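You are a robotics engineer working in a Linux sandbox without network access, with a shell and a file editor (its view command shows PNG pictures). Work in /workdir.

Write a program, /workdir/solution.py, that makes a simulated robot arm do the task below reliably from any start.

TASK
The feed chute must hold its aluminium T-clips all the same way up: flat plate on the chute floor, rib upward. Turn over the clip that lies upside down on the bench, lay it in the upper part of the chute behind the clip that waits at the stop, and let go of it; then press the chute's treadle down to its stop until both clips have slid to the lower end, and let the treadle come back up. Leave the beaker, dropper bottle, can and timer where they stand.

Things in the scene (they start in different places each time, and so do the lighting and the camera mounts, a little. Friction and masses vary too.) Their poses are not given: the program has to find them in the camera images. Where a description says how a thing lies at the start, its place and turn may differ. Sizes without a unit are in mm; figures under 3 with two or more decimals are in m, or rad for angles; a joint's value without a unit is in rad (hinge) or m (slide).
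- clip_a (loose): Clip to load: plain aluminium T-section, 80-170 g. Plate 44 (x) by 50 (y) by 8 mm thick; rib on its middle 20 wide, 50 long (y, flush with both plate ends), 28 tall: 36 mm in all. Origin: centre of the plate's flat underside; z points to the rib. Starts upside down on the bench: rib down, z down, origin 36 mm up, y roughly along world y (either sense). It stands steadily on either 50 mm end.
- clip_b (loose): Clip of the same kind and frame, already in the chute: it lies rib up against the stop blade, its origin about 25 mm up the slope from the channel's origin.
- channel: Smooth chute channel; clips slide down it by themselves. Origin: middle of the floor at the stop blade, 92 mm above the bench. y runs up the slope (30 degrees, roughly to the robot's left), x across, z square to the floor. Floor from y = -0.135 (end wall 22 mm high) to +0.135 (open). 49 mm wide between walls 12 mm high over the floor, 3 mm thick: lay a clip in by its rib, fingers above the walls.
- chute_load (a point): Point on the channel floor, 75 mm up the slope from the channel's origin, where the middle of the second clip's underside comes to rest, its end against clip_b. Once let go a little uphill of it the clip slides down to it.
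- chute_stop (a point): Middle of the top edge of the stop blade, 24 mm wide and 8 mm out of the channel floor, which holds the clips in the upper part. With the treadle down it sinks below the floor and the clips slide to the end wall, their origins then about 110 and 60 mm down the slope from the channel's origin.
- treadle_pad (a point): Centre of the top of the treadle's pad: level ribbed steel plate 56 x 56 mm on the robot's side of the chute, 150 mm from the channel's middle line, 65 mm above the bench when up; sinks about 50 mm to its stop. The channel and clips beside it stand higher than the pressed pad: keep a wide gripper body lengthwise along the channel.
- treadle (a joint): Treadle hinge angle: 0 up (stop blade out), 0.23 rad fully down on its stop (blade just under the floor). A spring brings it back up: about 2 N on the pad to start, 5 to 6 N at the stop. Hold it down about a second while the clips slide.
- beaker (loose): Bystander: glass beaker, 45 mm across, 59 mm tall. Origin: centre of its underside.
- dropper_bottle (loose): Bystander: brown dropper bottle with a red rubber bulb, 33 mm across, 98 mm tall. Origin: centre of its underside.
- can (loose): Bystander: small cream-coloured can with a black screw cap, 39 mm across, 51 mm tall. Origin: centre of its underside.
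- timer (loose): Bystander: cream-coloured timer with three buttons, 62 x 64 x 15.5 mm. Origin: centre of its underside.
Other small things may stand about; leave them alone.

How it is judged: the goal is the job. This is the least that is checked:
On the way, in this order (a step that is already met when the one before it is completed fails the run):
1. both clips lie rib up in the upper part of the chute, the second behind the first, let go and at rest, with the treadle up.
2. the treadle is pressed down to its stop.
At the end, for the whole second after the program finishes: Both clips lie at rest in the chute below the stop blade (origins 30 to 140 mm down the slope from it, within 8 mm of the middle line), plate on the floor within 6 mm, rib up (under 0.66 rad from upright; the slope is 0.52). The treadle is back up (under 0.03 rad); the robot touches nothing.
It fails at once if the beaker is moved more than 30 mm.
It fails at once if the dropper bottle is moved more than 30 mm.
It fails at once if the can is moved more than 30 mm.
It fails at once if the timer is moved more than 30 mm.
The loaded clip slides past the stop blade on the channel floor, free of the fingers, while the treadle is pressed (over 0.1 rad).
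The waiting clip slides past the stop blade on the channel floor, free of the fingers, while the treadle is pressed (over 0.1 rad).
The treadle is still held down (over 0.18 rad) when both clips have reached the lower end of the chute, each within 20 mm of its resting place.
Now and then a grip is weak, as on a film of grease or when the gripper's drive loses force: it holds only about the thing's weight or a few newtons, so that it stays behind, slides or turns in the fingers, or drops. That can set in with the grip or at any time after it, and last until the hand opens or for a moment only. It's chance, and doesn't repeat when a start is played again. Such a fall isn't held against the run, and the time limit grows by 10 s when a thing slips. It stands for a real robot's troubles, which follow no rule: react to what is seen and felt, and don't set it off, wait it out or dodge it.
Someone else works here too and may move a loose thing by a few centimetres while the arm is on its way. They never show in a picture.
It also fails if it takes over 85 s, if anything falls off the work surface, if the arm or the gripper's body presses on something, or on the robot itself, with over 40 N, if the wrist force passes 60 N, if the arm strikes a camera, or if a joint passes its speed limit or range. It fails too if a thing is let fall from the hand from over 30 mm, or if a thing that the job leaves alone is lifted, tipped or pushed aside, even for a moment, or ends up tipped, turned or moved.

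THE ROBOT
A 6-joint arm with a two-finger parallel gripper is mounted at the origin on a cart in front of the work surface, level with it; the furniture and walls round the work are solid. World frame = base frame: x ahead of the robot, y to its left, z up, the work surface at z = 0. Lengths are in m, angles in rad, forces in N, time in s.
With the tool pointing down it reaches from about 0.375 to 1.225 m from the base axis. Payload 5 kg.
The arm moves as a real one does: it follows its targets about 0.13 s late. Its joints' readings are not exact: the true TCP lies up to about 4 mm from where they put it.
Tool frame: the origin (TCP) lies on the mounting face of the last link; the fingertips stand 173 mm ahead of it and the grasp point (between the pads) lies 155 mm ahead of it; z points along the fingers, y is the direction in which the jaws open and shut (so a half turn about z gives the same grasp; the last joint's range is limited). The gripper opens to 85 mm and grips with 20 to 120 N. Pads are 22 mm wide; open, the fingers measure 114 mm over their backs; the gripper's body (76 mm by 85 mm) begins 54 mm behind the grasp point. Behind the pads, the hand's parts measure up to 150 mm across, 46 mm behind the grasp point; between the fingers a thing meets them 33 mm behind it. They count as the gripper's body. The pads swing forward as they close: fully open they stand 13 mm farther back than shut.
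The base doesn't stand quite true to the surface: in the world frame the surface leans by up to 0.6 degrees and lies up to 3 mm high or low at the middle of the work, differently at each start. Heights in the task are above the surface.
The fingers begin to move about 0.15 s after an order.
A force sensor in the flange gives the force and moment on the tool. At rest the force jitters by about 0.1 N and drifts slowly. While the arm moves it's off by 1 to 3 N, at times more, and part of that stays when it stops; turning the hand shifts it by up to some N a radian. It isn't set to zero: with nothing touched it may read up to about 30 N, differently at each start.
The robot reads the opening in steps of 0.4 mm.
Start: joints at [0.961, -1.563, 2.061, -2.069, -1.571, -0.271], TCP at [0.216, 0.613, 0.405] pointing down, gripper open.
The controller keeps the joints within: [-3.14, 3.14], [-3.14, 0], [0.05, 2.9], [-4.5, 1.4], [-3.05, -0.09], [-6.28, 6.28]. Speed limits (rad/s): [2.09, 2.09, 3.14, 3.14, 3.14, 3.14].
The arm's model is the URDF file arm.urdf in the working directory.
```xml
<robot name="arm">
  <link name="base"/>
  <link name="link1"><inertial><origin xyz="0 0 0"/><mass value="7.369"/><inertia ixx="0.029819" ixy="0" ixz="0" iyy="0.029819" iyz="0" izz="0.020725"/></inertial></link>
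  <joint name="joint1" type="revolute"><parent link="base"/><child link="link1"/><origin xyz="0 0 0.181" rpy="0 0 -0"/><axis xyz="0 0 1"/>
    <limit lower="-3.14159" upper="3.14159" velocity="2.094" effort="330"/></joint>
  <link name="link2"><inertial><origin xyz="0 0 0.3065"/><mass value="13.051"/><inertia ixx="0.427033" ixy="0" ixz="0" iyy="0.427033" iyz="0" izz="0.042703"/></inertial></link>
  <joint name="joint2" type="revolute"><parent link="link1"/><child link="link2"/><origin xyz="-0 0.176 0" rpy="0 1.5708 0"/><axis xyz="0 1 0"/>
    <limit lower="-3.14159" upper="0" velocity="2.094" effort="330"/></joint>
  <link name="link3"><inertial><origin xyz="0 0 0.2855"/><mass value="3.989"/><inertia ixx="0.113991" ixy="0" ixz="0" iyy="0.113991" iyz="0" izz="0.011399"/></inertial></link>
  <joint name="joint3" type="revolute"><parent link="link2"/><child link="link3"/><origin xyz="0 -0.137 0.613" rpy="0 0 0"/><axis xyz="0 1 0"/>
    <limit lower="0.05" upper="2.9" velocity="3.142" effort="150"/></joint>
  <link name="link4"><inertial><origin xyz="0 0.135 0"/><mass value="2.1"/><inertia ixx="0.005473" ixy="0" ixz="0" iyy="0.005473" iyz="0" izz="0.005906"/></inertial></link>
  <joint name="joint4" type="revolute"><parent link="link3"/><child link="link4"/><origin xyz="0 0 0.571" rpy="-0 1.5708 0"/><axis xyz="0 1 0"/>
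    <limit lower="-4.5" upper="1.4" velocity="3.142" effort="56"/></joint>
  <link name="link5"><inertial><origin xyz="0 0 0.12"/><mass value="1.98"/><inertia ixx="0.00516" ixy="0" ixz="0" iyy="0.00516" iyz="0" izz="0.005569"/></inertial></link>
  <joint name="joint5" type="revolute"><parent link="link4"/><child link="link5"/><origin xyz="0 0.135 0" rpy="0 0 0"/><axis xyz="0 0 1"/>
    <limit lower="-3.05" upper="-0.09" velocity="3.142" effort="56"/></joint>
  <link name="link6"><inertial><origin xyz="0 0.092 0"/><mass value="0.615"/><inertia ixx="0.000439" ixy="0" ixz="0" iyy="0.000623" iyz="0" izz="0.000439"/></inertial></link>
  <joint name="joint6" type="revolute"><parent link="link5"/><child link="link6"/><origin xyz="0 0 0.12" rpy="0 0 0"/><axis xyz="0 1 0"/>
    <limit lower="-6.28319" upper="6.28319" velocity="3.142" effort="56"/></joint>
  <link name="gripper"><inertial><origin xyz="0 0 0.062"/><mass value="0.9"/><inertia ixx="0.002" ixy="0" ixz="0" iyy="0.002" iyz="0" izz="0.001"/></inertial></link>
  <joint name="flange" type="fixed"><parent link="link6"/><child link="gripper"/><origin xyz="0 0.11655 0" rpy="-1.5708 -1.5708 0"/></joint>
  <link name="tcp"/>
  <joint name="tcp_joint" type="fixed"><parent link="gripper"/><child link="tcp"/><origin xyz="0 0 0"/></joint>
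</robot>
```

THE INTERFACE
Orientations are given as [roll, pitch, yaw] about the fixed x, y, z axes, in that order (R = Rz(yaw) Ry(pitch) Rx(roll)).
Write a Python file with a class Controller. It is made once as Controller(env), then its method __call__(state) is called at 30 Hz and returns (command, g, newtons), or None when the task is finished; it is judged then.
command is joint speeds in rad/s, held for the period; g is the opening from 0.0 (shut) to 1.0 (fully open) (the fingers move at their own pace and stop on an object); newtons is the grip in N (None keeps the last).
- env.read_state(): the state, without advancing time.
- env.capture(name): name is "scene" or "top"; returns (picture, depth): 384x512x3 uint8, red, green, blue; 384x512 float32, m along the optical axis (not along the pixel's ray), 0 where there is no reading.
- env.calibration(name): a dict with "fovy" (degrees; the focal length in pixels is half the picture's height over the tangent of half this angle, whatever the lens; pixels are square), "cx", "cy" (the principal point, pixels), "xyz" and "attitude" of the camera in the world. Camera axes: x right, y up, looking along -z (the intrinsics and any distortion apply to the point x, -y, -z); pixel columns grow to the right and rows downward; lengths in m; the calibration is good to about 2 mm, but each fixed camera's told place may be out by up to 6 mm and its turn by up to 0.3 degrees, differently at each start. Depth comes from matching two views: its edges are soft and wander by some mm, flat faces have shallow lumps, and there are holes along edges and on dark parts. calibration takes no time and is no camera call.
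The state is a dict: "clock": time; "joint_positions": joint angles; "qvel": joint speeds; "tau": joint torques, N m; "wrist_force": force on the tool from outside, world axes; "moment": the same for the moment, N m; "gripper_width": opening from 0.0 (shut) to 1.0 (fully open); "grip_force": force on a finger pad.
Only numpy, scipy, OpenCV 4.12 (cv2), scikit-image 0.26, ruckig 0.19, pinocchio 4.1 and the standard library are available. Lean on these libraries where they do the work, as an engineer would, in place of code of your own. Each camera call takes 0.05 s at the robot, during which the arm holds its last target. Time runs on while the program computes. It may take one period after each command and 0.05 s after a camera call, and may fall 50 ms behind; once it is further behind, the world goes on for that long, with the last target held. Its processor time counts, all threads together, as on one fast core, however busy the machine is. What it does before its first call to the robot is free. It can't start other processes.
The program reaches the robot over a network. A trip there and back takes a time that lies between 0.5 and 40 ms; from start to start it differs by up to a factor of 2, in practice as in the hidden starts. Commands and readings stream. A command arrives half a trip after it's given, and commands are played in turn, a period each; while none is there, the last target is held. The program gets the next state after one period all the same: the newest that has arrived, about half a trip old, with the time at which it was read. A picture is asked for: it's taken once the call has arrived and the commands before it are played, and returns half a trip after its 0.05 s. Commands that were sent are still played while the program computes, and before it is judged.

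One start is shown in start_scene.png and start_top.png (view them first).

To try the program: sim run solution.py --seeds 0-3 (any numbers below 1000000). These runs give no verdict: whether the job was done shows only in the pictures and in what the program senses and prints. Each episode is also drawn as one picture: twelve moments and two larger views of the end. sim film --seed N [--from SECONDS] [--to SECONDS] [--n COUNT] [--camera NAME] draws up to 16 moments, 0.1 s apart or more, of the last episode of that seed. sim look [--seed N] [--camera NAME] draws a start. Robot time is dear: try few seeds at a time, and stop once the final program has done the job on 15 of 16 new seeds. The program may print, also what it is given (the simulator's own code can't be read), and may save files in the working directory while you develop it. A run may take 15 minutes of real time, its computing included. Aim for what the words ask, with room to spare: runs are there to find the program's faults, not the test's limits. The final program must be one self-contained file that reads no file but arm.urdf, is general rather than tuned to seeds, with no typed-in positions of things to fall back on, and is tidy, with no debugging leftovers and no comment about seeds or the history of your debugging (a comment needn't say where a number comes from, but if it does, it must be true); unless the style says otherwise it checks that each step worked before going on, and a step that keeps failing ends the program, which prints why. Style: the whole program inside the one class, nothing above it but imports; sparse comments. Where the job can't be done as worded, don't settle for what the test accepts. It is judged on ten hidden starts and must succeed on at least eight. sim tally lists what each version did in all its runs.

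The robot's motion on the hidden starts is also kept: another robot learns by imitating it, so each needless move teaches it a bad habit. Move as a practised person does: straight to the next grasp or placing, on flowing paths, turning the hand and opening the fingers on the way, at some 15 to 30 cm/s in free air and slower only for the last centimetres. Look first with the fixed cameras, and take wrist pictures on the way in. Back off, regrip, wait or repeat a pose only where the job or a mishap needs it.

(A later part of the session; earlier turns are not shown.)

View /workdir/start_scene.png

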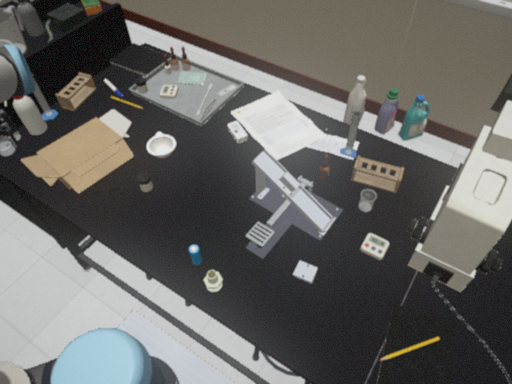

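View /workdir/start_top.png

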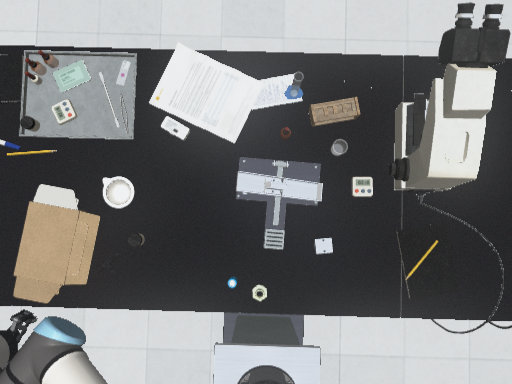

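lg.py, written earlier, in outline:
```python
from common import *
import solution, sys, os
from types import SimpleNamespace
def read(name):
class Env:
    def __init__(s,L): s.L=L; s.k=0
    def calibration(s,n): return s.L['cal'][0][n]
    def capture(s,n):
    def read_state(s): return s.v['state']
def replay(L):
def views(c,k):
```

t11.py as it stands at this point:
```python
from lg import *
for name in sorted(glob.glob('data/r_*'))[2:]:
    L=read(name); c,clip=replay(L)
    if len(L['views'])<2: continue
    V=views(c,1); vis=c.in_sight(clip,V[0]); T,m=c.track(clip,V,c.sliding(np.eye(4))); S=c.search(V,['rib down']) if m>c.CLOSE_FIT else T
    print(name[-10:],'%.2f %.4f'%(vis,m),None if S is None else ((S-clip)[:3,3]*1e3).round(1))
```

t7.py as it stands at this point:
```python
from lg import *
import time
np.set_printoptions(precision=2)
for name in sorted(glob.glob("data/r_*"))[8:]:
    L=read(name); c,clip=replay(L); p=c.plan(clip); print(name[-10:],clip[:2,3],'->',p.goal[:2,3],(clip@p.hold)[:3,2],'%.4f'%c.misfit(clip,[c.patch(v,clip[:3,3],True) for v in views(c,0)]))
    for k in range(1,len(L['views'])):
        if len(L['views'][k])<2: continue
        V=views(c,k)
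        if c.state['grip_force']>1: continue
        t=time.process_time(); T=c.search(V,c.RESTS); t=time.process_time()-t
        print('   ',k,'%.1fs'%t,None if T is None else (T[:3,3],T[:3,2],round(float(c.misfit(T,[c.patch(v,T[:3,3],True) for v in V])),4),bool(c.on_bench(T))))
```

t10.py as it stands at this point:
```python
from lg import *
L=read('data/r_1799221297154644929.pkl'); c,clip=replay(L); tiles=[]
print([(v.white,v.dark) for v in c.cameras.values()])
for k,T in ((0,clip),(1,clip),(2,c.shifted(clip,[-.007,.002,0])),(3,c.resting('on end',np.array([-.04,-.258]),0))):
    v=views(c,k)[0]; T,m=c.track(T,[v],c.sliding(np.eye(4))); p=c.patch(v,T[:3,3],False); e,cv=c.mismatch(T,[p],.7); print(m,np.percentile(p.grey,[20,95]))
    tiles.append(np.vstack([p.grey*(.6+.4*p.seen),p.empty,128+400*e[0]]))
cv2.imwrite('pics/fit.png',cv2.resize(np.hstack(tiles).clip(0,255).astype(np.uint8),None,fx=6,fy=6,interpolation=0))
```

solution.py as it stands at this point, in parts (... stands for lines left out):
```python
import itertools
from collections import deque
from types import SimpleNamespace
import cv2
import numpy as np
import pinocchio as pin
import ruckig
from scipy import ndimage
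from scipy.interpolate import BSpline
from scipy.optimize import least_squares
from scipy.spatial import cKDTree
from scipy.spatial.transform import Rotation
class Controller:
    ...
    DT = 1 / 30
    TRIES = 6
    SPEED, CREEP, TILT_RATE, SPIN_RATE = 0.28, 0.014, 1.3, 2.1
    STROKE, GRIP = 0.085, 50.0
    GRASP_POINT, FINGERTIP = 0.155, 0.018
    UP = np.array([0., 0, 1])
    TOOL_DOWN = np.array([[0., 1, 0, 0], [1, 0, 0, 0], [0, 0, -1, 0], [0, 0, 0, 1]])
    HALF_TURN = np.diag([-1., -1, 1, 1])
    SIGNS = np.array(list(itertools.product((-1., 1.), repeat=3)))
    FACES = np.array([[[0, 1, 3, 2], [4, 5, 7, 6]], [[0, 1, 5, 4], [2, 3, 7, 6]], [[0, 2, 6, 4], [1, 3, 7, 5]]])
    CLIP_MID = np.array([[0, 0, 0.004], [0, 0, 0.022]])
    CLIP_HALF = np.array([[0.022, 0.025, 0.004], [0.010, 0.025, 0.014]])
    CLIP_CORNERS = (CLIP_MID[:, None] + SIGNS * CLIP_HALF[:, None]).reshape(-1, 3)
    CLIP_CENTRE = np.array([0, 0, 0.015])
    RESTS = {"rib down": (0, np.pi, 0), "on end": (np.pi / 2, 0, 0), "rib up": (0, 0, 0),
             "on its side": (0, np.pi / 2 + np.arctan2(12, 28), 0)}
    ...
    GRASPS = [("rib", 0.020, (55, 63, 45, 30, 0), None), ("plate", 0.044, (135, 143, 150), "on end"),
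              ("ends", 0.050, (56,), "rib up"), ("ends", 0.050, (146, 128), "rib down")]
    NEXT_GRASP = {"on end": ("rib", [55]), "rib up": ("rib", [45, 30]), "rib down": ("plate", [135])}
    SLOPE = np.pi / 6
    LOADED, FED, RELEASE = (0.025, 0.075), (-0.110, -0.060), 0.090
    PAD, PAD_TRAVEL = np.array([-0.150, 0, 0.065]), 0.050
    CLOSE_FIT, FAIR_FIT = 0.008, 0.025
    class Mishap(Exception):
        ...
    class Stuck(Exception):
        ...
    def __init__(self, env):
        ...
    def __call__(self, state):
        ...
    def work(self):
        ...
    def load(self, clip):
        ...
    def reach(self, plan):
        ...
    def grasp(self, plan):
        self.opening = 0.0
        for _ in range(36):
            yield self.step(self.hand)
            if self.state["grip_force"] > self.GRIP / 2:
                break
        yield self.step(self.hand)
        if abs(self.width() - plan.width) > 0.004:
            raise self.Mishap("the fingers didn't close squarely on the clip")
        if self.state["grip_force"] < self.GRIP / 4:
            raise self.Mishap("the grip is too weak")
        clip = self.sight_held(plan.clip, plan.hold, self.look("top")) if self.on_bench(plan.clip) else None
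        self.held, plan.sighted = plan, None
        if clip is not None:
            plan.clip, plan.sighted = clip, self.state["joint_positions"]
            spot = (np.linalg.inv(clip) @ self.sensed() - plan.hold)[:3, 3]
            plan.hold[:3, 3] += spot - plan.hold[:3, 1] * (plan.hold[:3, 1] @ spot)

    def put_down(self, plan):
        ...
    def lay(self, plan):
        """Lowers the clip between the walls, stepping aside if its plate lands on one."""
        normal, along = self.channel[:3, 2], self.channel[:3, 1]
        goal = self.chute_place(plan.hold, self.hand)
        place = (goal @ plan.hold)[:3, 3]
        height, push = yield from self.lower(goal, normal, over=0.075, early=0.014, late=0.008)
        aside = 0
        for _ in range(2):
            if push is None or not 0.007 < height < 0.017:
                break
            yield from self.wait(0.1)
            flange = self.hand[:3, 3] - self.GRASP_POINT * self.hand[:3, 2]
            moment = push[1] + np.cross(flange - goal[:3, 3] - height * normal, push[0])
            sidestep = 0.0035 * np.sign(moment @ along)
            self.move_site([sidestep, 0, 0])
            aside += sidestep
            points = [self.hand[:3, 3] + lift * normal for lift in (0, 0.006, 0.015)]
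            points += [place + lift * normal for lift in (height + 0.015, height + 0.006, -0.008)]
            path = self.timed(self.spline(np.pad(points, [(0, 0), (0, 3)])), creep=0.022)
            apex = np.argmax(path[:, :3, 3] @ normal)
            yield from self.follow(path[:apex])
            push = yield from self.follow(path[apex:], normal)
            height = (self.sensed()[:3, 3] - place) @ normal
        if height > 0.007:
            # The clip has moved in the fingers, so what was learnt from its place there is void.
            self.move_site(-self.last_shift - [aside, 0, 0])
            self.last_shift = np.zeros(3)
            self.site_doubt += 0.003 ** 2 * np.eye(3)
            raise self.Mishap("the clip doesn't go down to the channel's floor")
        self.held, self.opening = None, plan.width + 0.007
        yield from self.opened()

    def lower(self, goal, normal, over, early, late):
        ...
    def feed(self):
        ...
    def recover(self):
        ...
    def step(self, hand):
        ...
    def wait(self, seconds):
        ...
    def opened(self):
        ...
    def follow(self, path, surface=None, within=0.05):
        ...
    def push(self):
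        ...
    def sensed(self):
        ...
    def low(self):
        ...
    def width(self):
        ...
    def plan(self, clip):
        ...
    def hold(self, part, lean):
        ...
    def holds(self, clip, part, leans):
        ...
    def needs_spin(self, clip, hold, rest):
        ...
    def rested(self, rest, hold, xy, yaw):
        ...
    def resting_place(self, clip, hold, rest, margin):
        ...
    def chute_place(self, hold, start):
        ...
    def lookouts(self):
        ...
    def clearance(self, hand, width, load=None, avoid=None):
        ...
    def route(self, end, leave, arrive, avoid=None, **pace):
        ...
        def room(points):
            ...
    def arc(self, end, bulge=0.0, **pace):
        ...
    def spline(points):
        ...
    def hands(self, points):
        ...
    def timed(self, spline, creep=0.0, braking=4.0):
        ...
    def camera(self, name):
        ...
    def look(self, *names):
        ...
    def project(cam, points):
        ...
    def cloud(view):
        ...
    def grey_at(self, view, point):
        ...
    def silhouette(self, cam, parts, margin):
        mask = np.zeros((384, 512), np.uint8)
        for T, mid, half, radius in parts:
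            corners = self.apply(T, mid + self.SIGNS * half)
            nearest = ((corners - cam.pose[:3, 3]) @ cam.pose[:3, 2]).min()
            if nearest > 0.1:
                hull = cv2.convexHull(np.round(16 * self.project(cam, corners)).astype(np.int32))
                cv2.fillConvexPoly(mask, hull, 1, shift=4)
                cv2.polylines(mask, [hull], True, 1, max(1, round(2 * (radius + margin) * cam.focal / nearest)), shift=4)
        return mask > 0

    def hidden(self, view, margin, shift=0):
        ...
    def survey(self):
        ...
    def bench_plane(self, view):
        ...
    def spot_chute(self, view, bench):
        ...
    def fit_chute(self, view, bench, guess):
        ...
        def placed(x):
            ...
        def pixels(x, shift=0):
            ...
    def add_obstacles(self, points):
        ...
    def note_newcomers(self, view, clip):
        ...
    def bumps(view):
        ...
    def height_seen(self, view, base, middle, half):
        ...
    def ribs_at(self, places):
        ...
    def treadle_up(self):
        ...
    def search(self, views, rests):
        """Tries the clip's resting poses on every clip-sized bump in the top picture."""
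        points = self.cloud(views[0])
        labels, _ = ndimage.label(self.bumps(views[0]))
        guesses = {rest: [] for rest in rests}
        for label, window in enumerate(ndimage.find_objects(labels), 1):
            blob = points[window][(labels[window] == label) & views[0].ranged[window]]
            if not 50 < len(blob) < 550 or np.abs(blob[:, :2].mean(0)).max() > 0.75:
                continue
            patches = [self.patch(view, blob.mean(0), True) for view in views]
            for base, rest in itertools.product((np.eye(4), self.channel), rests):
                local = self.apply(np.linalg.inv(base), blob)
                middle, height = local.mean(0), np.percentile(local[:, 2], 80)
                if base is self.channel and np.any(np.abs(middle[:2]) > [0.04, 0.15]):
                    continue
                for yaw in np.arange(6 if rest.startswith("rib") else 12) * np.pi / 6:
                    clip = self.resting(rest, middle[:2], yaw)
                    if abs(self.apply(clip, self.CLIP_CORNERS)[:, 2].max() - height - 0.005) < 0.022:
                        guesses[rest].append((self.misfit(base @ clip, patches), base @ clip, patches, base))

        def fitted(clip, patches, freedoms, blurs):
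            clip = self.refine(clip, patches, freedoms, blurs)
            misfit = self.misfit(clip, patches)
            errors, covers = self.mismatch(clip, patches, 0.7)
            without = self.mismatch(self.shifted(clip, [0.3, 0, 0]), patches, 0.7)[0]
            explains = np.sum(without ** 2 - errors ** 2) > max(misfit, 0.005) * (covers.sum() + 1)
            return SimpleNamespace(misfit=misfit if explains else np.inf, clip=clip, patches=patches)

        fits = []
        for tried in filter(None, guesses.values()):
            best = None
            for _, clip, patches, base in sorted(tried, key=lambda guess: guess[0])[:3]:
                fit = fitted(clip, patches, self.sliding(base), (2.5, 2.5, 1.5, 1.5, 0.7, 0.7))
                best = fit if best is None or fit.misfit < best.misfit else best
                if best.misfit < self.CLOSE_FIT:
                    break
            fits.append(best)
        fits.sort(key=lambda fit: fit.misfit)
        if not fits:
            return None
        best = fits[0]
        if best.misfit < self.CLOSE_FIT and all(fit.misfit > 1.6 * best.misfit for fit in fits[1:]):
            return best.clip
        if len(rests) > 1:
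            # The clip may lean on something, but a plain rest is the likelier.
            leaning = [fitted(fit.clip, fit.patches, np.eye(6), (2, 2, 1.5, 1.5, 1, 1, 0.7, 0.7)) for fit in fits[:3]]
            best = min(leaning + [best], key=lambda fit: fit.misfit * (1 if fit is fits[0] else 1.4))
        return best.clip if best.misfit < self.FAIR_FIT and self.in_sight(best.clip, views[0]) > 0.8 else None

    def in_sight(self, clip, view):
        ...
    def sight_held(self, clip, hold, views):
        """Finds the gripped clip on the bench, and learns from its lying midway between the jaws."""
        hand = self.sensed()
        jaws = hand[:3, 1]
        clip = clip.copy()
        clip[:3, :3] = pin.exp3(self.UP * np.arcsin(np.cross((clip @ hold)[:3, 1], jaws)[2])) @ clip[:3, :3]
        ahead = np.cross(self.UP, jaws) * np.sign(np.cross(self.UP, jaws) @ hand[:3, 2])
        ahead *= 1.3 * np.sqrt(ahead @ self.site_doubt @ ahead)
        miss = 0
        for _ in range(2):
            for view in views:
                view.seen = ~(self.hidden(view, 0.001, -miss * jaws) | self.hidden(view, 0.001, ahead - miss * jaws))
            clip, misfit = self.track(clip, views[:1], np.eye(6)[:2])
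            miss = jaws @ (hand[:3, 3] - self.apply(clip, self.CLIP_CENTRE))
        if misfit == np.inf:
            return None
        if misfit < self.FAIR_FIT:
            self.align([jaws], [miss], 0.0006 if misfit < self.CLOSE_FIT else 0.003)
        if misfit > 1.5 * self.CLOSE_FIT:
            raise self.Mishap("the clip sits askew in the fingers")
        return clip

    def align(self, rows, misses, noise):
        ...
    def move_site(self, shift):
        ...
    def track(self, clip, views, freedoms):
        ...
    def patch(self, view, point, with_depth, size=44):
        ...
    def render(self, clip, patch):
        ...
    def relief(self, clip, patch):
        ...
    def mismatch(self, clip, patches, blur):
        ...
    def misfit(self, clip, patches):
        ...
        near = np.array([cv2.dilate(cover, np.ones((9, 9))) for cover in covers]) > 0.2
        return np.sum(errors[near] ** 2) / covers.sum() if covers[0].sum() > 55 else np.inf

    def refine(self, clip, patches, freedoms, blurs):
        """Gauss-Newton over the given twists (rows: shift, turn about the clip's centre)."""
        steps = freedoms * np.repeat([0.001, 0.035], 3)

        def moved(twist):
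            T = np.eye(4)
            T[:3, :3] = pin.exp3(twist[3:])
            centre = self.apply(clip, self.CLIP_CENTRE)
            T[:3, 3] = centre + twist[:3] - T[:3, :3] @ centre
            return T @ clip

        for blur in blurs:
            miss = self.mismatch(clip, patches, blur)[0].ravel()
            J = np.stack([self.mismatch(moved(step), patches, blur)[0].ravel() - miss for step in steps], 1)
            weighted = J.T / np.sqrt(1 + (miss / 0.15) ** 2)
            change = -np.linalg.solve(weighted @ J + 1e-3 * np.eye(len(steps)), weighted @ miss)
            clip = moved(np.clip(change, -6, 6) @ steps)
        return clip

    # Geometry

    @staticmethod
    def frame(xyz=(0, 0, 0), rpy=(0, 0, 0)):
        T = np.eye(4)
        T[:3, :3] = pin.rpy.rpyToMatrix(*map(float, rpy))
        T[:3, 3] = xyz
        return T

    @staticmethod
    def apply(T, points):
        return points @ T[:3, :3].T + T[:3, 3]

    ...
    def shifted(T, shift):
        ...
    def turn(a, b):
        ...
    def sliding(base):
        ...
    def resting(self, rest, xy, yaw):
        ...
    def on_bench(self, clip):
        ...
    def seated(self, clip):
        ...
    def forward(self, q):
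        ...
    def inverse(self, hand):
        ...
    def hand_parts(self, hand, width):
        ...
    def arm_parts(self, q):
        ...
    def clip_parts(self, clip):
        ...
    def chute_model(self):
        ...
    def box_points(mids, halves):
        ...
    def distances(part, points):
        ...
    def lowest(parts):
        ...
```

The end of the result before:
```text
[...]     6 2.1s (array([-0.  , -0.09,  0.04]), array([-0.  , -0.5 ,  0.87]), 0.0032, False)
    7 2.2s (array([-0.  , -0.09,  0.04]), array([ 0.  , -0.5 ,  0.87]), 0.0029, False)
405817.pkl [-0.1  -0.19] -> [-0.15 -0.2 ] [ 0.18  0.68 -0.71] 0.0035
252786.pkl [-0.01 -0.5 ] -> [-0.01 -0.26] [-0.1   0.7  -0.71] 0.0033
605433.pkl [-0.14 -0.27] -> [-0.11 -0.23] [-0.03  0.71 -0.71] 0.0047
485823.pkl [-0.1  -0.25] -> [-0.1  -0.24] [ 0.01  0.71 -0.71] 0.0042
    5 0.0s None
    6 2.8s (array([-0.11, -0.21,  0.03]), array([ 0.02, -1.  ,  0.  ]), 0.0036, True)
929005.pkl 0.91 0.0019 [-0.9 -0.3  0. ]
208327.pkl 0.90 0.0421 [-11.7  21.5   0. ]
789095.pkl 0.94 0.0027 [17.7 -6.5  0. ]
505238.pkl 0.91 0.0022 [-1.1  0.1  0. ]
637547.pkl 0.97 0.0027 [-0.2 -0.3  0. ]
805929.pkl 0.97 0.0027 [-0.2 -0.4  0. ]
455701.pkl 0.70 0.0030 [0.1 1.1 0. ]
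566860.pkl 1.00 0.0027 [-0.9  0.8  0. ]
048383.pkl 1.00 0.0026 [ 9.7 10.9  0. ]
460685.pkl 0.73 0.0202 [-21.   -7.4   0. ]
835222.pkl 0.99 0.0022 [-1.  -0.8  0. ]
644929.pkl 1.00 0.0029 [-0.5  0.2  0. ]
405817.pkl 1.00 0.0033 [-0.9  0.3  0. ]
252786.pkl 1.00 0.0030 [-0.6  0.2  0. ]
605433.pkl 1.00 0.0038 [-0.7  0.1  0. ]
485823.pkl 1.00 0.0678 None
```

```bash
cd /workdir; export OMP_NUM_THREADS=1; cat > t12.py <<'E'
from lg import *
L=read('data/r_1799221450751485823.pkl'); c,clip=replay(L); V=views(c,1); v=V[0]
T=c.shifted(clip,[-.0157,-.0284,0]); p=c.patch(v,T[:3,3],True); print(c.in_sight(T,v),c.misfit(T,[p]),c.bumps(v).sum())
ref=c.refine
def r(a,b,f,bl):
    o=ref(a,b,f,bl); print(a[:2,3],np.degrees(np.arctan2(a[0,1],a[1,1])).round(),'->',o[:2,3],np.degrees(np.arctan2(o[0,1],o[1,1])).round(),c.misfit(o,b)); return o
c.refine=r; print(c.search(V,['rib down']))
u,w=p.corner; win=np.s_[w-10:w+54,u-10:u+54]
cv2.imwrite('pics/fit.png',cv2.resize(np.hstack([v.grey[win]*(.5+.5*v.seen[win]),c.bumps(v)[win]*255,(v.cam.empty_depth-v.depth)[win]*4000]).clip(0,255).astype(np.uint8),None,fx=7,fy=7,interpolation=0))
E
python3 t12.py
```

View /workdir/pics/fit.png

```text
0.5416666666666666 0.002201529963826021 1673
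[-0.1195 -0.2677] -90.0 -> [-0.1188 -0.2784] -91.0 0.010812000669501392
[-0.1195 -0.2677] -60.0 -> [-0.1181 -0.2782] -89.0 0.01008648165587179
[-0.1195 -0.2677] -120.0 -> [-0.1206 -0.2795] -121.0 0.029821324273865593
None
```

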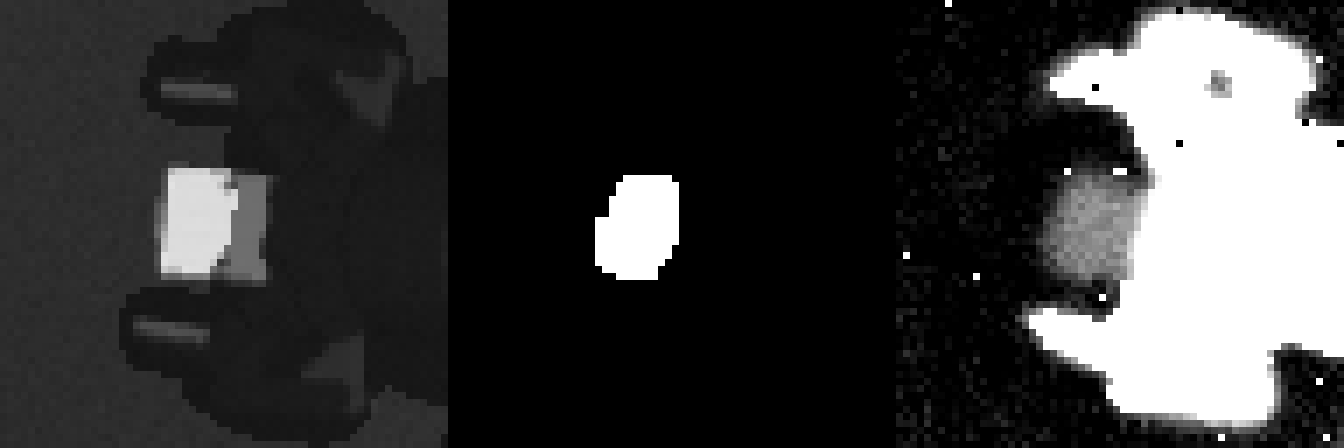

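```bash
cd /workdir; export OMP_NUM_THREADS=1; python3 - <<'E'
s=open('solution.py').read()
i=s.index("            best = None\n            for _, clip, patches, base"); j=s.index("        fits.sort(")
s=s[:i]+'''            found = []
            for _, clip, patches, base in sorted(tried, key=lambda guess: guess[0])[:2]:
                found.append(fitted(clip, patches, self.sliding(base), (2.5, 2.5, 1.5, 1.5, 0.7, 0.7)))
                # The plate is nearly square, so a quarter turn may fit better still.
                clip = self.twisted(found[-1].clip, np.r_[0, 0, 0, np.pi / 2 * base[:3, 2]])
                found.append(fitted(clip, patches, self.sliding(base), (1.5, 1.5, 0.7, 0.7)))
                if min(fit.misfit for fit in found) < self.CLOSE_FIT:
                    break
            fits.append(min(found, key=lambda fit: fit.misfit))
'''+s[j:]
i=s.index("\n        def moved(twist):"); j=s.index("    # Geometry")
s=s[:i]+'''        for blur in blurs:
            miss = self.mismatch(clip, patches, blur)[0].ravel()
            J = np.array([self.mismatch(self.twisted(clip, step), patches, blur)[0].ravel() - miss for step in steps])
            weighted = J / np.sqrt(1 + (miss / 0.15) ** 2)
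            change = -np.linalg.solve(weighted @ J.T + 1e-3 * np.eye(len(steps)), weighted @ miss)
            clip = self.twisted(clip, np.clip(change, -6, 6) @ steps)
        return clip

    def twisted(self, clip, twist):
        T = np.eye(4)
        T[:3, :3] = pin.exp3(twist[3:])
        centre = self.apply(clip, self.CLIP_CENTRE)
        T[:3, 3] = centre + twist[:3] - T[:3, :3] @ centre
        return T @ clip

'''+s[j:]
a='''        clip = clip.copy()
        clip[:3, :3] = pin.exp3(self.UP * np.arcsin(np.cross((clip @ hold)[:3, 1], jaws)[2])) @ clip[:3, :3]
'''
assert a in s
s=s.replace(a,'''        clip = self.twisted(clip, np.r_[np.zeros(5), np.arcsin(np.cross((clip @ hold)[:3, 1], jaws)[2])])
''')
open('solution.py','w').write(s)
E
python3 t11.py | tail -8; python3 t7.py | grep -v pkl; awk 'length>120{print FILENAME": "FNR": "length}' solution.py; wc -l solution.py; sed -n 1,72p solution.py;  sed -n 345,470p solution.py
```

```text
048383.pkl 1.00 0.0026 [ 9.7 10.9  0. ]
460685.pkl 0.73 0.0202 [-21.   -7.4   0. ]
835222.pkl 0.99 0.0022 [-1.  -0.8  0. ]
644929.pkl 1.00 0.0029 [-0.5  0.2  0. ]
405817.pkl 1.00 0.0033 [-0.9  0.3  0. ]
252786.pkl 1.00 0.0030 [-0.6  0.2  0. ]
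605433.pkl 1.00 0.0038 [-0.7  0.1  0. ]
485823.pkl 1.00 0.0678 [-16.2 -28.3   0. ]
    3 0.0s None
    4 2.9s (array([-0.09, -0.41,  0.04]), array([ 0.,  0., -1.]), 0.0043, True)
    9 2.9s (array([-0.07, -0.37,  0.  ]), array([0., 0., 1.]), 0.0031, True)
    3 3.0s (array([ 0.  , -0.53,  0.04]), array([-0.,  0., -1.]), 0.0046, True)
    5 3.0s (array([ 0.  , -0.47,  0.02]), array([-0.41, -0.91,  0.  ]), 0.0047, True)
    4 0.0s None
    5 2.9s (array([-0.26, -0.43,  0.03]), array([ 0., -1.,  0.]), 0.0038, True)
    8 0.0s None
    9 2.8s (array([-0.25, -0.41,  0.  ]), array([0., 0., 1.]), 0.0036, True)
    12 2.8s (array([-0.24, -0.41,  0.  ]), array([0., 0., 1.]), 0.0035, True)
    16 2.7s (array([-0.24, -0.4 ,  0.02]), array([-0.65, -0.65, -0.39]), 0.0024, True)
    21 0.0s None
    22 2.9s (array([-0.24, -0.4 ,  0.  ]), array([0., 0., 1.]), 0.0019, True)
    4 3.0s (array([-0.1 , -0.25,  0.03]), array([-0.01, -1.  ,  0.  ]), 0.0042, True)
    7 2.7s None
    8 0.0s None
    9 2.9s (array([-0.1 , -0.23,  0.  ]), array([0., 0., 1.]), 0.0037, True)
    6 2.7s (array([-0.  , -0.09,  0.04]), array([ 0.  , -0.5 ,  0.87]), 0.0032, False)
    7 2.6s (array([-0.  , -0.09,  0.04]), array([-0.  , -0.5 ,  0.87]), 0.0029, False)
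    5 0.0s None
    6 3.0s (array([-0.11, -0.21,  0.03]), array([ 0.02, -1.  ,  0.  ]), 0.0036, True)
solution.py: 587: 121
1024 solution.py
import itertools
from collections import deque
from types import SimpleNamespace

import cv2
import numpy as np
import pinocchio as pin
import ruckig
from scipy import ndimage
from scipy.interpolate import BSpline
from scipy.optimize import least_squares
from scipy.spatial import cKDTree
from scipy.spatial.transform import Rotation


class Controller:
    """Stands the clip on end, takes it by the rib, lays it in the chute and presses the treadle.

    Poses are 4x4 frames in the site frame: on the bench below the channel's origin, z up, y towards
    the chute's upper end. The hand's frame is the tool frame moved to the grasp point, and a hold
    is the hand's frame as seen from the clip.
    """

    DT = 1 / 30
    TRIES = 6
    SPEED, CREEP, TILT_RATE, SPIN_RATE = 0.28, 0.014, 1.3, 2.1
    STROKE, GRIP = 0.085, 50.0
    GRASP_POINT, FINGERTIP = 0.155, 0.018

    UP = np.array([0., 0, 1])
    TOOL_DOWN = np.array([[0., 1, 0, 0], [1, 0, 0, 0], [0, 0, -1, 0], [0, 0, 0, 1]])
    HALF_TURN = np.diag([-1., -1, 1, 1])
    SIGNS = np.array(list(itertools.product((-1., 1.), repeat=3)))
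    FACES = np.array([[[0, 1, 3, 2], [4, 5, 7, 6]], [[0, 1, 5, 4], [2, 3, 7, 6]], [[0, 2, 6, 4], [1, 3, 7, 5]]])

    CLIP_MID = np.array([[0, 0, 0.004], [0, 0, 0.022]])
    CLIP_HALF = np.array([[0.022, 0.025, 0.004], [0.010, 0.025, 0.014]])
    CLIP_CORNERS = (CLIP_MID[:, None] + SIGNS * CLIP_HALF[:, None]).reshape(-1, 3)
    CLIP_CENTRE = np.array([0, 0, 0.015])
    RESTS = {"rib down": (0, np.pi, 0), "on end": (np.pi / 2, 0, 0), "rib up": (0, 0, 0),
             "on its side": (0, np.pi / 2 + np.arctan2(12, 28), 0)}
    # What is gripped, its width, the hand's leans in degrees, and how it is put down (None: in the chute).
    GRASPS = [("rib", 0.020, (55, 63, 45, 30, 0), None), ("plate", 0.044, (135, 143, 150), "on end"),
              ("ends", 0.050, (56,), "rib up"), ("ends", 0.050, (146, 128), "rib down")]
    NEXT_GRASP = {"on end": ("rib", [55]), "rib up": ("rib", [45, 30]), "rib down": ("plate", [135])}

    SLOPE = np.pi / 6
    LOADED, FED, RELEASE = (0.025, 0.075), (-0.110, -0.060), 0.090
    PAD, PAD_TRAVEL = np.array([-0.150, 0, 0.065]), 0.050
    CLOSE_FIT, FAIR_FIT = 0.008, 0.025

    class Mishap(Exception):
        """A step went wrong, and a fresh look may put it right."""

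    class Stuck(Exception):
        """The job can't go on."""

    def __init__(self, env):
        cv2.setNumThreads(0)
        self.env = env
        self.model = pin.buildModelFromUrdf("arm.urdf")
        self.data = self.model.createData()
        self.tcp = self.model.getFrameId("tcp")
        self.channel = self.frame([0, 0, 0.092], [self.SLOPE, 0, 0])
        self.chute_points = self.chute_model()
        self.cameras = {name: self.camera(name) for name in ("top", "scene")}
        self.site = np.eye(4)
        self.site_doubt = 0.004 ** 2 * np.eye(3)
        self.last_shift = np.zeros(3)
        self.obstacles = np.zeros((0, 3))
        self.forces = deque(maxlen=12)
        self.opening = self.STROKE

    def push(self):
        """The force and the moment that came on in the last third of a second, in site axes."""
        return (self.forces[-1] - np.median(list(self.forces)[:5], 0)).reshape(2, 3) @ self.site[:3, :3]

    def sensed(self):
        return self.forward(self.state["joint_positions"])

    def low(self):
        return self.hand[2, 3] < 0.055

    def width(self):
        return self.state["gripper_width"] * self.STROKE

    # Planning

    def plan(self, clip):
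        """The next pick and place: into the chute if the rib is in reach, else on to a handier face."""
        usual, spare = self.GRASPS[:2], self.GRASPS[2:]
        for grasps, margin in ((usual, 0.025), (usual, 0.015), (spare, 0.015), (usual, 0.008), (spare, 0.008)):
            for part, width, leans, rest in grasps:
                gape = min(width + (0.041 if self.on_bench(clip) else 0.018), self.STROKE)
                holds = list(self.holds(clip, part, leans))
                holds.sort(key=lambda hold: self.needs_spin(clip, hold, rest))
                for hold in holds:
                    if self.clearance(clip @ hold, gape) > margin:
                        goal = self.resting_place(clip, hold, rest, max(margin, 0.02)) if rest else None
                        if rest is None or goal is not None:
                            return SimpleNamespace(clip=clip, hold=hold, width=width, gape=gape, rest=rest, goal=goal)
        raise self.Stuck("no way to take the clip without touching something else")

    def hold(self, part, lean):
        """Lean is the hand's angle, about the jaws' axis, away from the rib's side of the clip."""
        s, c = np.sin(lean), np.cos(lean)
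        if part == "ends":
            return self.frame([0.012 * s, 0, 0.016 + 0.014 * c], [lean, 0, np.pi / 2]) @ self.TOOL_DOWN
        if part == "plate":
            return self.frame([0, 0.007 * np.sign(s), 0.004], [-lean, 0, 0]) @ self.TOOL_DOWN
        # The fingertips' lowest corners stay 18 mm above the plate's underside, clear of the walls.
        return self.frame([0, 0.010 * s, 0.018 + self.FINGERTIP * c + 0.011 * abs(s)], [-lean, 0, 0]) @ self.TOOL_DOWN

    def holds(self, clip, part, leans):
        """The holds that can be taken from above, each with the lesser turn of the wrist."""
        for lean, side in itertools.product(np.radians(leans), (1, -1)):
            hold = self.hold(part, side * lean)
            pick = clip @ hold
            if pick[2, 2] < (-0.45 if part == "ends" else -0.65) and abs(pick[2, 1]) < 0.55:
                yield hold if pick[:3, 1] @ self.hand[:3, 1] > 0 else hold @ self.HALF_TURN

    def needs_spin(self, clip, hold, rest):
        pick = clip @ hold
        goal = self.rested(rest, hold, clip[:2, 3], 0) if rest else self.chute_place(hold, pick)
        return np.linalg.norm(self.turn(pick, goal @ hold)) > 2.2

    def rested(self, rest, hold, xy, yaw):
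        """The clip's rest with the held end, if there is one, on top."""
        goal = self.resting(rest, xy, yaw)
        return goal @ self.HALF_TURN if (goal @ hold)[2, 2] > 0 else goal

    def resting_place(self, clip, hold, rest, margin):
        """The handiest bare spot where the clip can be put down and taken again."""
        pick, top = clip @ hold, self.cameras["top"]
        grid = 0.025 * np.mgrid[-10:11, -10:11].reshape(2, -1).T
        spots = np.c_[clip[:2, 3] + grid, np.zeros(len(grid))]
        world = self.apply(self.site, spots)
        u, v = np.clip(self.project(top, spots), 0, [511, 383]).astype(int).T
        free = top.bare[v, u] & (world[:, 0] > 0.4) & (np.linalg.norm(world, axis=1) < 0.9)
        free &= cKDTree(self.obstacles[:, :2]).query(spots[:, :2], distance_upper_bound=0.2)[0] > 0.05 + margin
        cost = 0.5 * np.linalg.norm(grid, axis=1) + np.abs(np.linalg.norm(spots, axis=1) - 0.26)
        if rest == "on end":
            # A half spin shows nothing of the cameras' error along the fingers unless the jaws turn too.
            heading = np.arctan(pick[1, 1] / pick[0, 1])
            spun = self.needs_spin(clip, hold, rest) and abs(heading) < 0.45
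            yaws = sorted([heading - 0.45, heading + 0.45], key=abs) if spun else [0]
        else:
            yaws = sorted(np.arange(8) * np.pi / 4, key=lambda yaw: np.linalg.norm(
                self.turn(pick, self.rested(rest, hold, clip[:2, 3], yaw) @ hold)))[:4]
        for spot, yaw in itertools.product(spots[free][np.argsort(cost[free])][:60], yaws):
            goal = self.rested(rest, hold, spot[:2], yaw)
            again = self.holds(goal, *self.NEXT_GRASP[rest])
            if self.clearance(goal @ hold, 0.065) > margin and any(
                    self.clearance(goal @ next_hold, 0.065) > margin for next_hold in again):
                return goal
        return None

    def chute_place(self, hold, start):
        goals = [self.channel @ self.frame([0, self.RELEASE, 0]) @ turn for turn in (np.eye(4), self.HALF_TURN)]
        return min((goal for goal in goals if (goal @ hold)[2, 2] < -0.6),
                   key=lambda goal: np.linalg.norm(self.turn(start, goal @ hold)))

    def lookouts(self):
        """Hand poses that leave ever more of the bench in sight, the present one first."""
        top, start = self.cameras["top"], self.hand
        below = np.c_[start[:2, 3] + 0.04 * self.SIGNS[:4, 1:], np.full(4, min(start[2, 3], 0.03))]
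        u, v = np.clip(self.project(top, below), 0, [511, 383]).astype(int).T
        yield start
        for step, way in itertools.product((0.06, 0.12, 0.18), ([0, 1, 0.4], [0, -1, 0.4], [-1, 0, 0.4])):
            hand = self.shifted(start, step * np.array(way))
            if self.clearance(hand, self.width()) > 0.03:
                parts = self.hand_parts(hand, self.width()) + self.arm_parts(self.inverse(hand))
                if not self.silhouette(top, parts, 0.005)[v, u].any():
                    yield hand
                    break
        for side in (1, -1):
            hand = self.frame([-0.1, 0.3 * side, 0.26], [-0.2 * (1 + side), 0, 0]) @ self.TOOL_DOWN
            hand = hand if hand[:3, 1] @ self.hand[:3, 1] > 0 else hand @ self.HALF_TURN
            if self.clearance(hand, self.width()) > 0.03:
                yield hand

    def clearance(self, hand, width, load=None, avoid=None):
        """Least distance from the robot and its load to the things on the bench."""
        q = self.inverse(hand)
        if q is None:
            return -np.inf
        arm = self.arm_parts(q)[2:]
        if self.lowest(arm) < 0.025:
            return -np.inf
        parts = self.hand_parts(hand, width) + arm
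        if load is not None:
            parts += self.clip_parts(hand @ np.linalg.inv(load))
        # The chute is known exactly, so it needs 6 mm less room than what is only seen.
        groups = [(self.obstacles, 0), (self.chute_points, 0.006)]
        if avoid is not None:
            groups.append((self.apply(avoid, self.box_points(self.CLIP_MID, self.CLIP_HALF)), 0))
        points = np.vstack([group for group, _ in groups])
        bonus = np.concatenate([np.full(len(group), extra) for group, extra in groups])
```

```bash
cd /workdir; python3 - <<'E'
s=open('solution.py').read()
def rep(a,b):
    global s
    assert s.count(a)==1,(s.count(a),a)
    s=s.replace(a,b)
rep('''        for _ in range(36):
            yield self.step(self.hand)
            if self.state["grip_force"] > self.GRIP / 2:
                break
''','''        widths = [self.width()]
        for _ in range(36):
            yield self.step(self.hand)
            widths.append(self.width())
            stopped = widths[-1] < widths[0] - 0.003 and np.ptp(widths[-5:]) < 0.0005
            if stopped or self.state["grip_force"] > self.GRIP / 2:
                break
''')
rep('''                cv2.polylines(mask, [hull], True, 1, max(1, round(2 * (radius + margin) * cam.focal / nearest)), shift=4)
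''','''                thickness = max(1, round(2 * (radius + margin) * cam.focal / nearest))
                cv2.polylines(mask, [hull], True, 1, thickness, shift=4)
''')
open('solution.py','w').write(s)
E
sim run solution.py --seeds 100-103
```

```text
seed 100: ran (21.3 s, 0.35 s of it while the program computed)
  peaks (forces smoothed over 0.04 s; joint_speed as a share of its limit): {'wrist_N': 17.76, 'joint_speed': 0.64}
  printed:
    Done: both clips lie at the lower end and the treadle is up.
seed 101: ran (21.04 s, 0.36 s of it while the program computed)
  peaks (forces smoothed over 0.04 s; joint_speed as a share of its limit): {'wrist_N': 13.81, 'joint_speed': 0.59}
  printed:
    Done: both clips lie at the lower end and the treadle is up.
seed 102: ran (22.25 s, 0.37 s of it while the program computed)
  peaks (forces smoothed over 0.04 s; joint_speed as a share of its limit): {'wrist_N': 17.6, 'joint_speed': 0.58}; upsets: ['clip_a was moved 26 mm at 3.4 s']
  printed:
    Done: both clips lie at the lower end and the treadle is up.
seed 103: ran (36.38 s, 1.63 s of it while the program computed)
  peaks (forces smoothed over 0.04 s; joint_speed as a share of its limit): {'wrist_N': 17.18, 'joint_speed': 0.58}; upsets: ['clip_a was moved 18 mm at 3.3 s']
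  printed:
    8.8 s: the clip wasn't seen to rest on end
    18.8 s: the clip doesn't go down to the channel's floor
    Done: both clips lie at the lower end and the treadle is up.
seed 100 drawn, picture: /workdir/pics/film_30_100.png
seed 101 drawn, picture: /workdir/pics/film_30_101.png
seed 102 drawn, picture: /workdir/pics/film_30_102.png
seed 103 drawn, picture: /workdir/pics/film_30_103.png
4 run
```

View /workdir/pics/film_30_103.png

```bash
cd /workdir; cat solution.py devtail.py > dev.py; sim film --seed 103 --from 5.6 --to 9.2 --n 12 --camera scene; sim film --seed 103 --from 14.5 --to 19.2 --n 12 --camera scene; sim run dev.py --seeds 103
```

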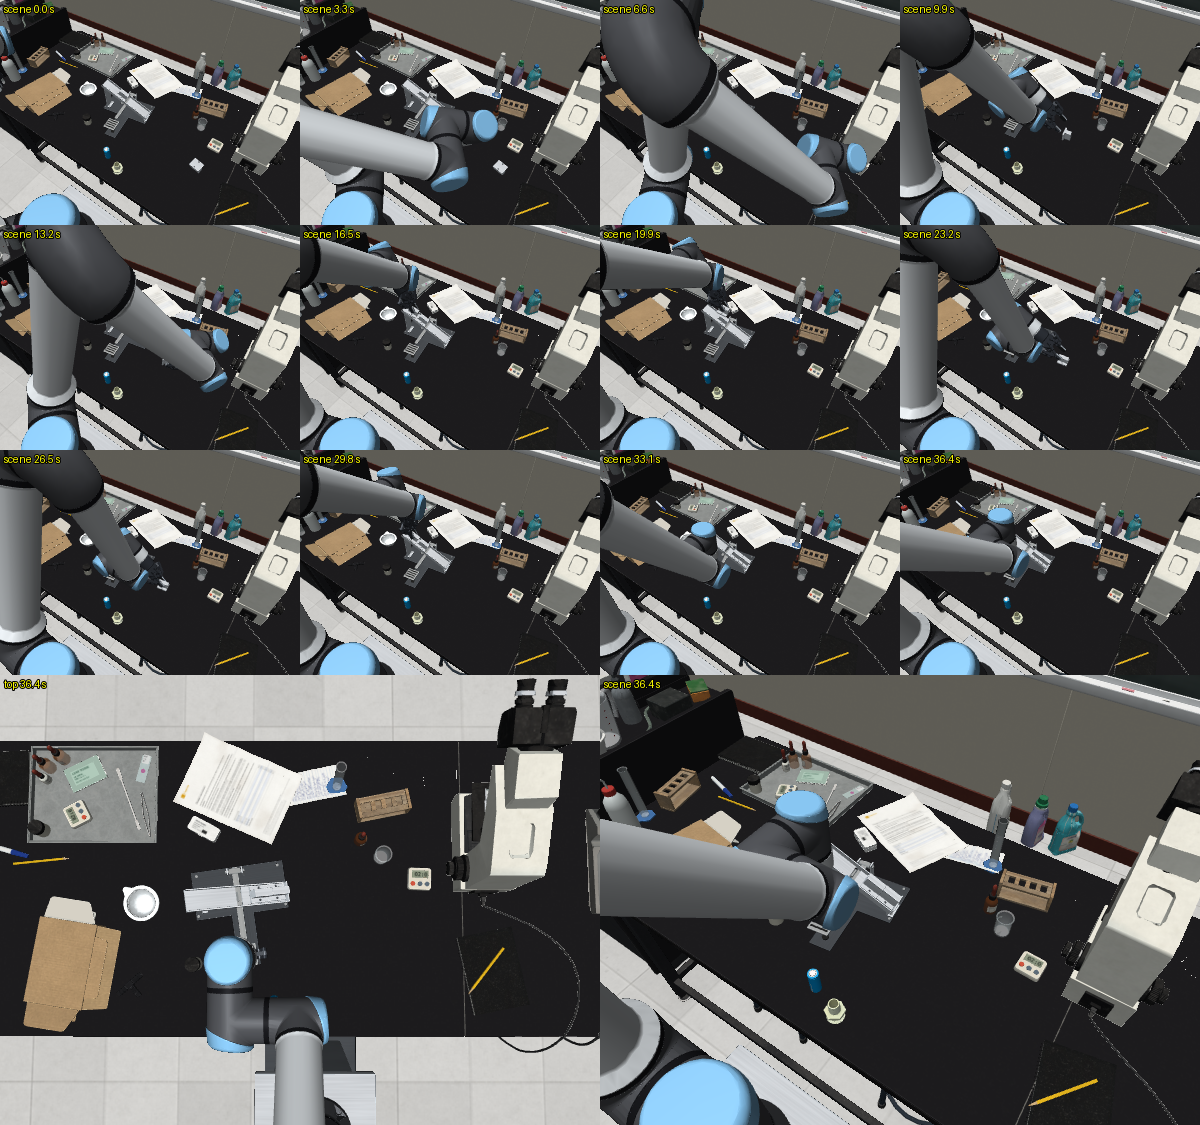

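```text
picture: /workdir/pics/part_1_103.png
picture: /workdir/pics/part_2_103.png
seed 103: ran (21.83 s, 0.45 s of it while the program computed)
  peaks (forces smoothed over 0.04 s; joint_speed as a share of its limit): {'wrist_N': 13.3, 'joint_speed': 0.58}; upsets: ['clip_a was moved 18 mm at 3.4 s']
  printed:
    data/r_1799222154906208243.pkl
      0.1 search (array([-164.6, -434.4,   36. ]), array([ -0.,   0., -10.]), array([-3.6, -9.3,  0. ]), '0.0082')
      0.1 plan 0.044 on end dir [ 2.5  6.6 -7.1] clear 0.040 [ 50. 215. -11.]
      4.4 track 0.0058 [ -3.  -17.1   0. ] 4.4 deg
      4.4 plan 0.044 on end dir [ 2.   6.8 -7.1] clear 0.040 [100. 215. -11.]
      5.9 track 0.0025 [-2.4 -0.9  0. ] 0.0 deg
      5.9 track 0.0030 [-0.2  0.1  0. ] 0.0 deg
      5.9 align [2.5] -> [ 2.3 -0.7  0. ] [1.3 3.9 4. ]
      8.6 lower 6.1 [-2.4  2.4 17.2]
      8.8 track 0.0018 [-0.3  8.3  0. ] 0.0 deg
      8.8 track 0.0018 [0. 0. 0.] 0.0 deg
      8.8 align [0.5] -> [0.5 1.1 0. ] [0.7 2.5 4. ]
      8.8 track 0.0015 [-0.2  0.5  3.3] 0.5 deg
      8.8 align [10.4 -3.1] -> [-0.2 -2.   7.1] [0.7 0.8 0.8]
      8.8 plan 0.02 None dir [ 0.   5.7 -8.2] clear 0.040 None
      11.0 track 0.0020 [0.5 0.7 0. ] 0.0 deg
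      11.0 track 0.0020 [0. 0. 0.] 0.0 deg
      11.0 align [-0.3] -> [-0.2 -0.   0. ] [0.6 0.9 0.9]
      14.9 lower -1.7 [-1.9 -6.9 11.9]
    Done: both clips lie at the lower end and the treadle is up.
    [35.5 34.7 -0.9 -0.2 -0.2 -0.8 30.9 33.3 55.3 54.3]
seed 103 drawn, picture: /workdir/pics/film_31_103.png
1 run
```

View /workdir/pics/part_1_103.png

```bash
cd /workdir; python3 -c "
import cv2
a=cv2.imread('pics/part_1_103.png'); h,w=a.shape[:2]; print(a.shape); H,W=h//3,w//4
t=[cv2.resize(a[r*H+95:r*H+165,c*W+130:c*W+200],None,fx=5,fy=5,interpolation=cv2.INTER_CUBIC) for r in (1,2) for c in range(4)]
import numpy as np; cv2.imwrite('pics/z.png',np.vstack([np.hstack(t[:4]),np.hstack(t[4:])]))"
```

View /workdir/pics/z.png

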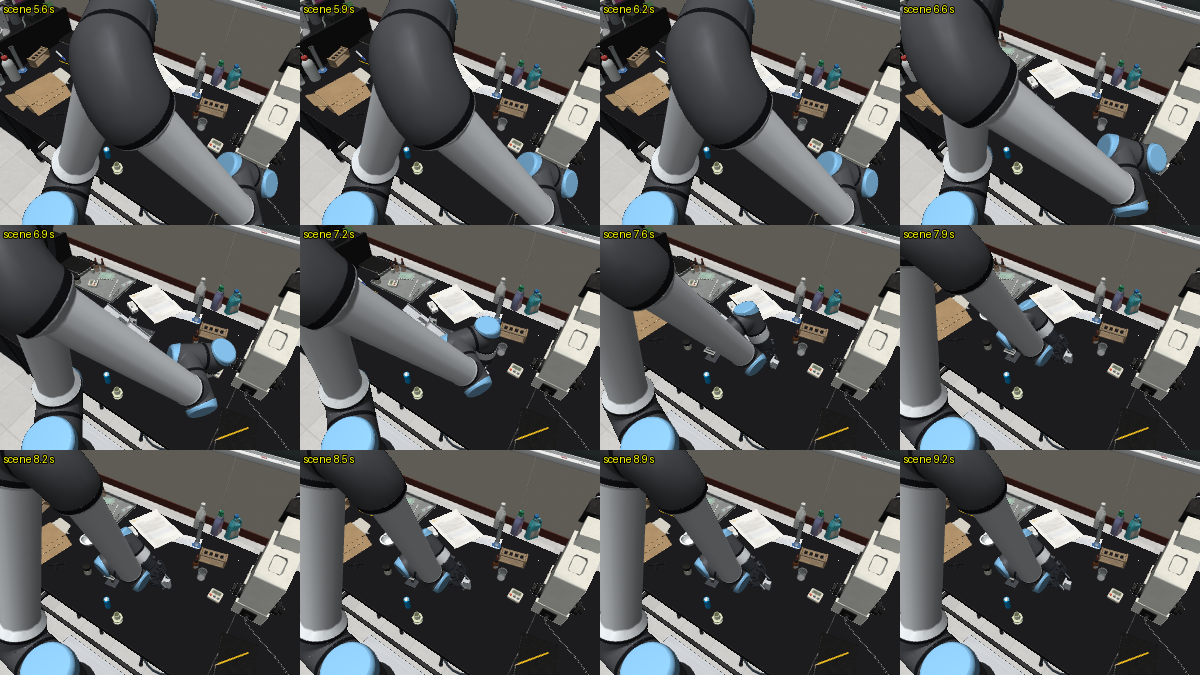

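```text
(675, 1200, 3)
```

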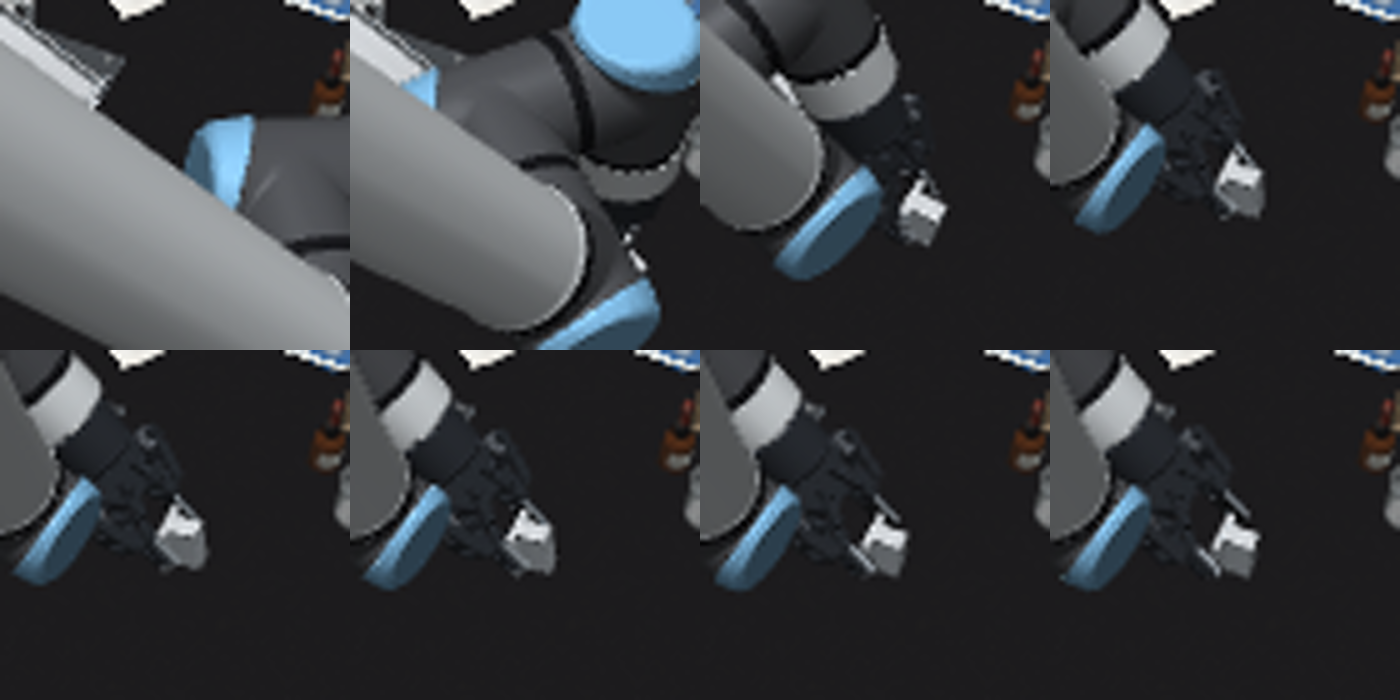

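```bash
cd /workdir; python3 - <<'E'
s=open('solution.py').read()
def rep(a,b):
    global s
    assert s.count(a)==1,(s.count(a),a)
    s=s.replace(a,b)
rep('''        aside = 0
''','''        floor, aside = 0.0062 + min(np.sqrt(normal @ self.site_doubt @ normal), 0.004), 0
''')
rep("not 0.007 < height < 0.017","not floor < height < floor + 0.01")
rep("if height > 0.007:","if height > floor:")
rep("# The clip has moved in the fingers, so what was learnt from its place there is void.","# The clip has likely moved in the fingers, which voids what was learnt from its place there.")
open('solution.py','w').write(s)
E
sim run solution.py --seeds 200-203; sim run solution.py --seeds 204-207
```

```text
seed 200: ran (20.74 s, 0.37 s of it while the program computed)
  peaks (forces smoothed over 0.04 s; joint_speed as a share of its limit): {'wrist_N': 16.1, 'joint_speed': 0.55}
  printed:
    Done: both clips lie at the lower end and the treadle is up.
seed 201: ran (20.84 s, 0.39 s of it while the program computed)
  peaks (forces smoothed over 0.04 s; joint_speed as a share of its limit): {'wrist_N': 16.73, 'joint_speed': 0.6}
  printed:
    Done: both clips lie at the lower end and the treadle is up.
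seed 202: ran (21.4 s, 0.41 s of it while the program computed)
  peaks (forces smoothed over 0.04 s; joint_speed as a share of its limit): {'wrist_N': 16.39, 'joint_speed': 0.6}
  printed:
    Done: both clips lie at the lower end and the treadle is up.
seed 203: ran (21.31 s, 0.46 s of it while the program computed)
  peaks (forces smoothed over 0.04 s; joint_speed as a share of its limit): {'wrist_N': 20.16, 'joint_speed': 0.57}; upsets: ['clip_a was moved 23 mm at 3.1 s']
  printed:
    Done: both clips lie at the lower end and the treadle is up.
seed 200 drawn, picture: /workdir/pics/film_35_200.png
seed 201 drawn, picture: /workdir/pics/film_35_201.png
seed 202 drawn, picture: /workdir/pics/film_35_202.png
seed 203 drawn, picture: /workdir/pics/film_35_203.png
4 run
seed 204: ran (1.45 s, 0.05 s of it while the program computed)
  peaks (forces smoothed over 0.04 s; joint_speed as a share of its limit): {'wrist_N': 0.03, 'joint_speed': 0.0}
  printed:
    Stopped: the chute's outline doesn't match the scene picture.
seed 205: ran (1.7 s, 0.29 s of it while the program computed)
  peaks (forces smoothed over 0.04 s; joint_speed as a share of its limit): {'wrist_N': 0.03, 'joint_speed': 0.0}
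  printed:
    Stopped: no upside-down clip is in sight.
seed 206: ran (21.32 s, 0.33 s of it while the program computed)
  peaks (forces smoothed over 0.04 s; joint_speed as a share of its limit): {'wrist_N': 28.78, 'joint_speed': 0.58}; upsets: ['clip_a was moved 22 mm at 3.3 s']
  printed:
    Done: both clips lie at the lower end and the treadle is up.
seed 207: ran (21.84 s, 0.49 s of it while the program computed)
  peaks (forces smoothed over 0.04 s; joint_speed as a share of its limit): {'wrist_N': 15.08, 'joint_speed': 0.8}; upsets: ['clip_a was moved 16 mm at 2.7 s']
  printed:
    Done: both clips lie at the lower end and the treadle is up.
seed 206 drawn, picture: /workdir/pics/film_39_206.png
seed 207 drawn, picture: /workdir/pics/film_39_207.png
4 run
```

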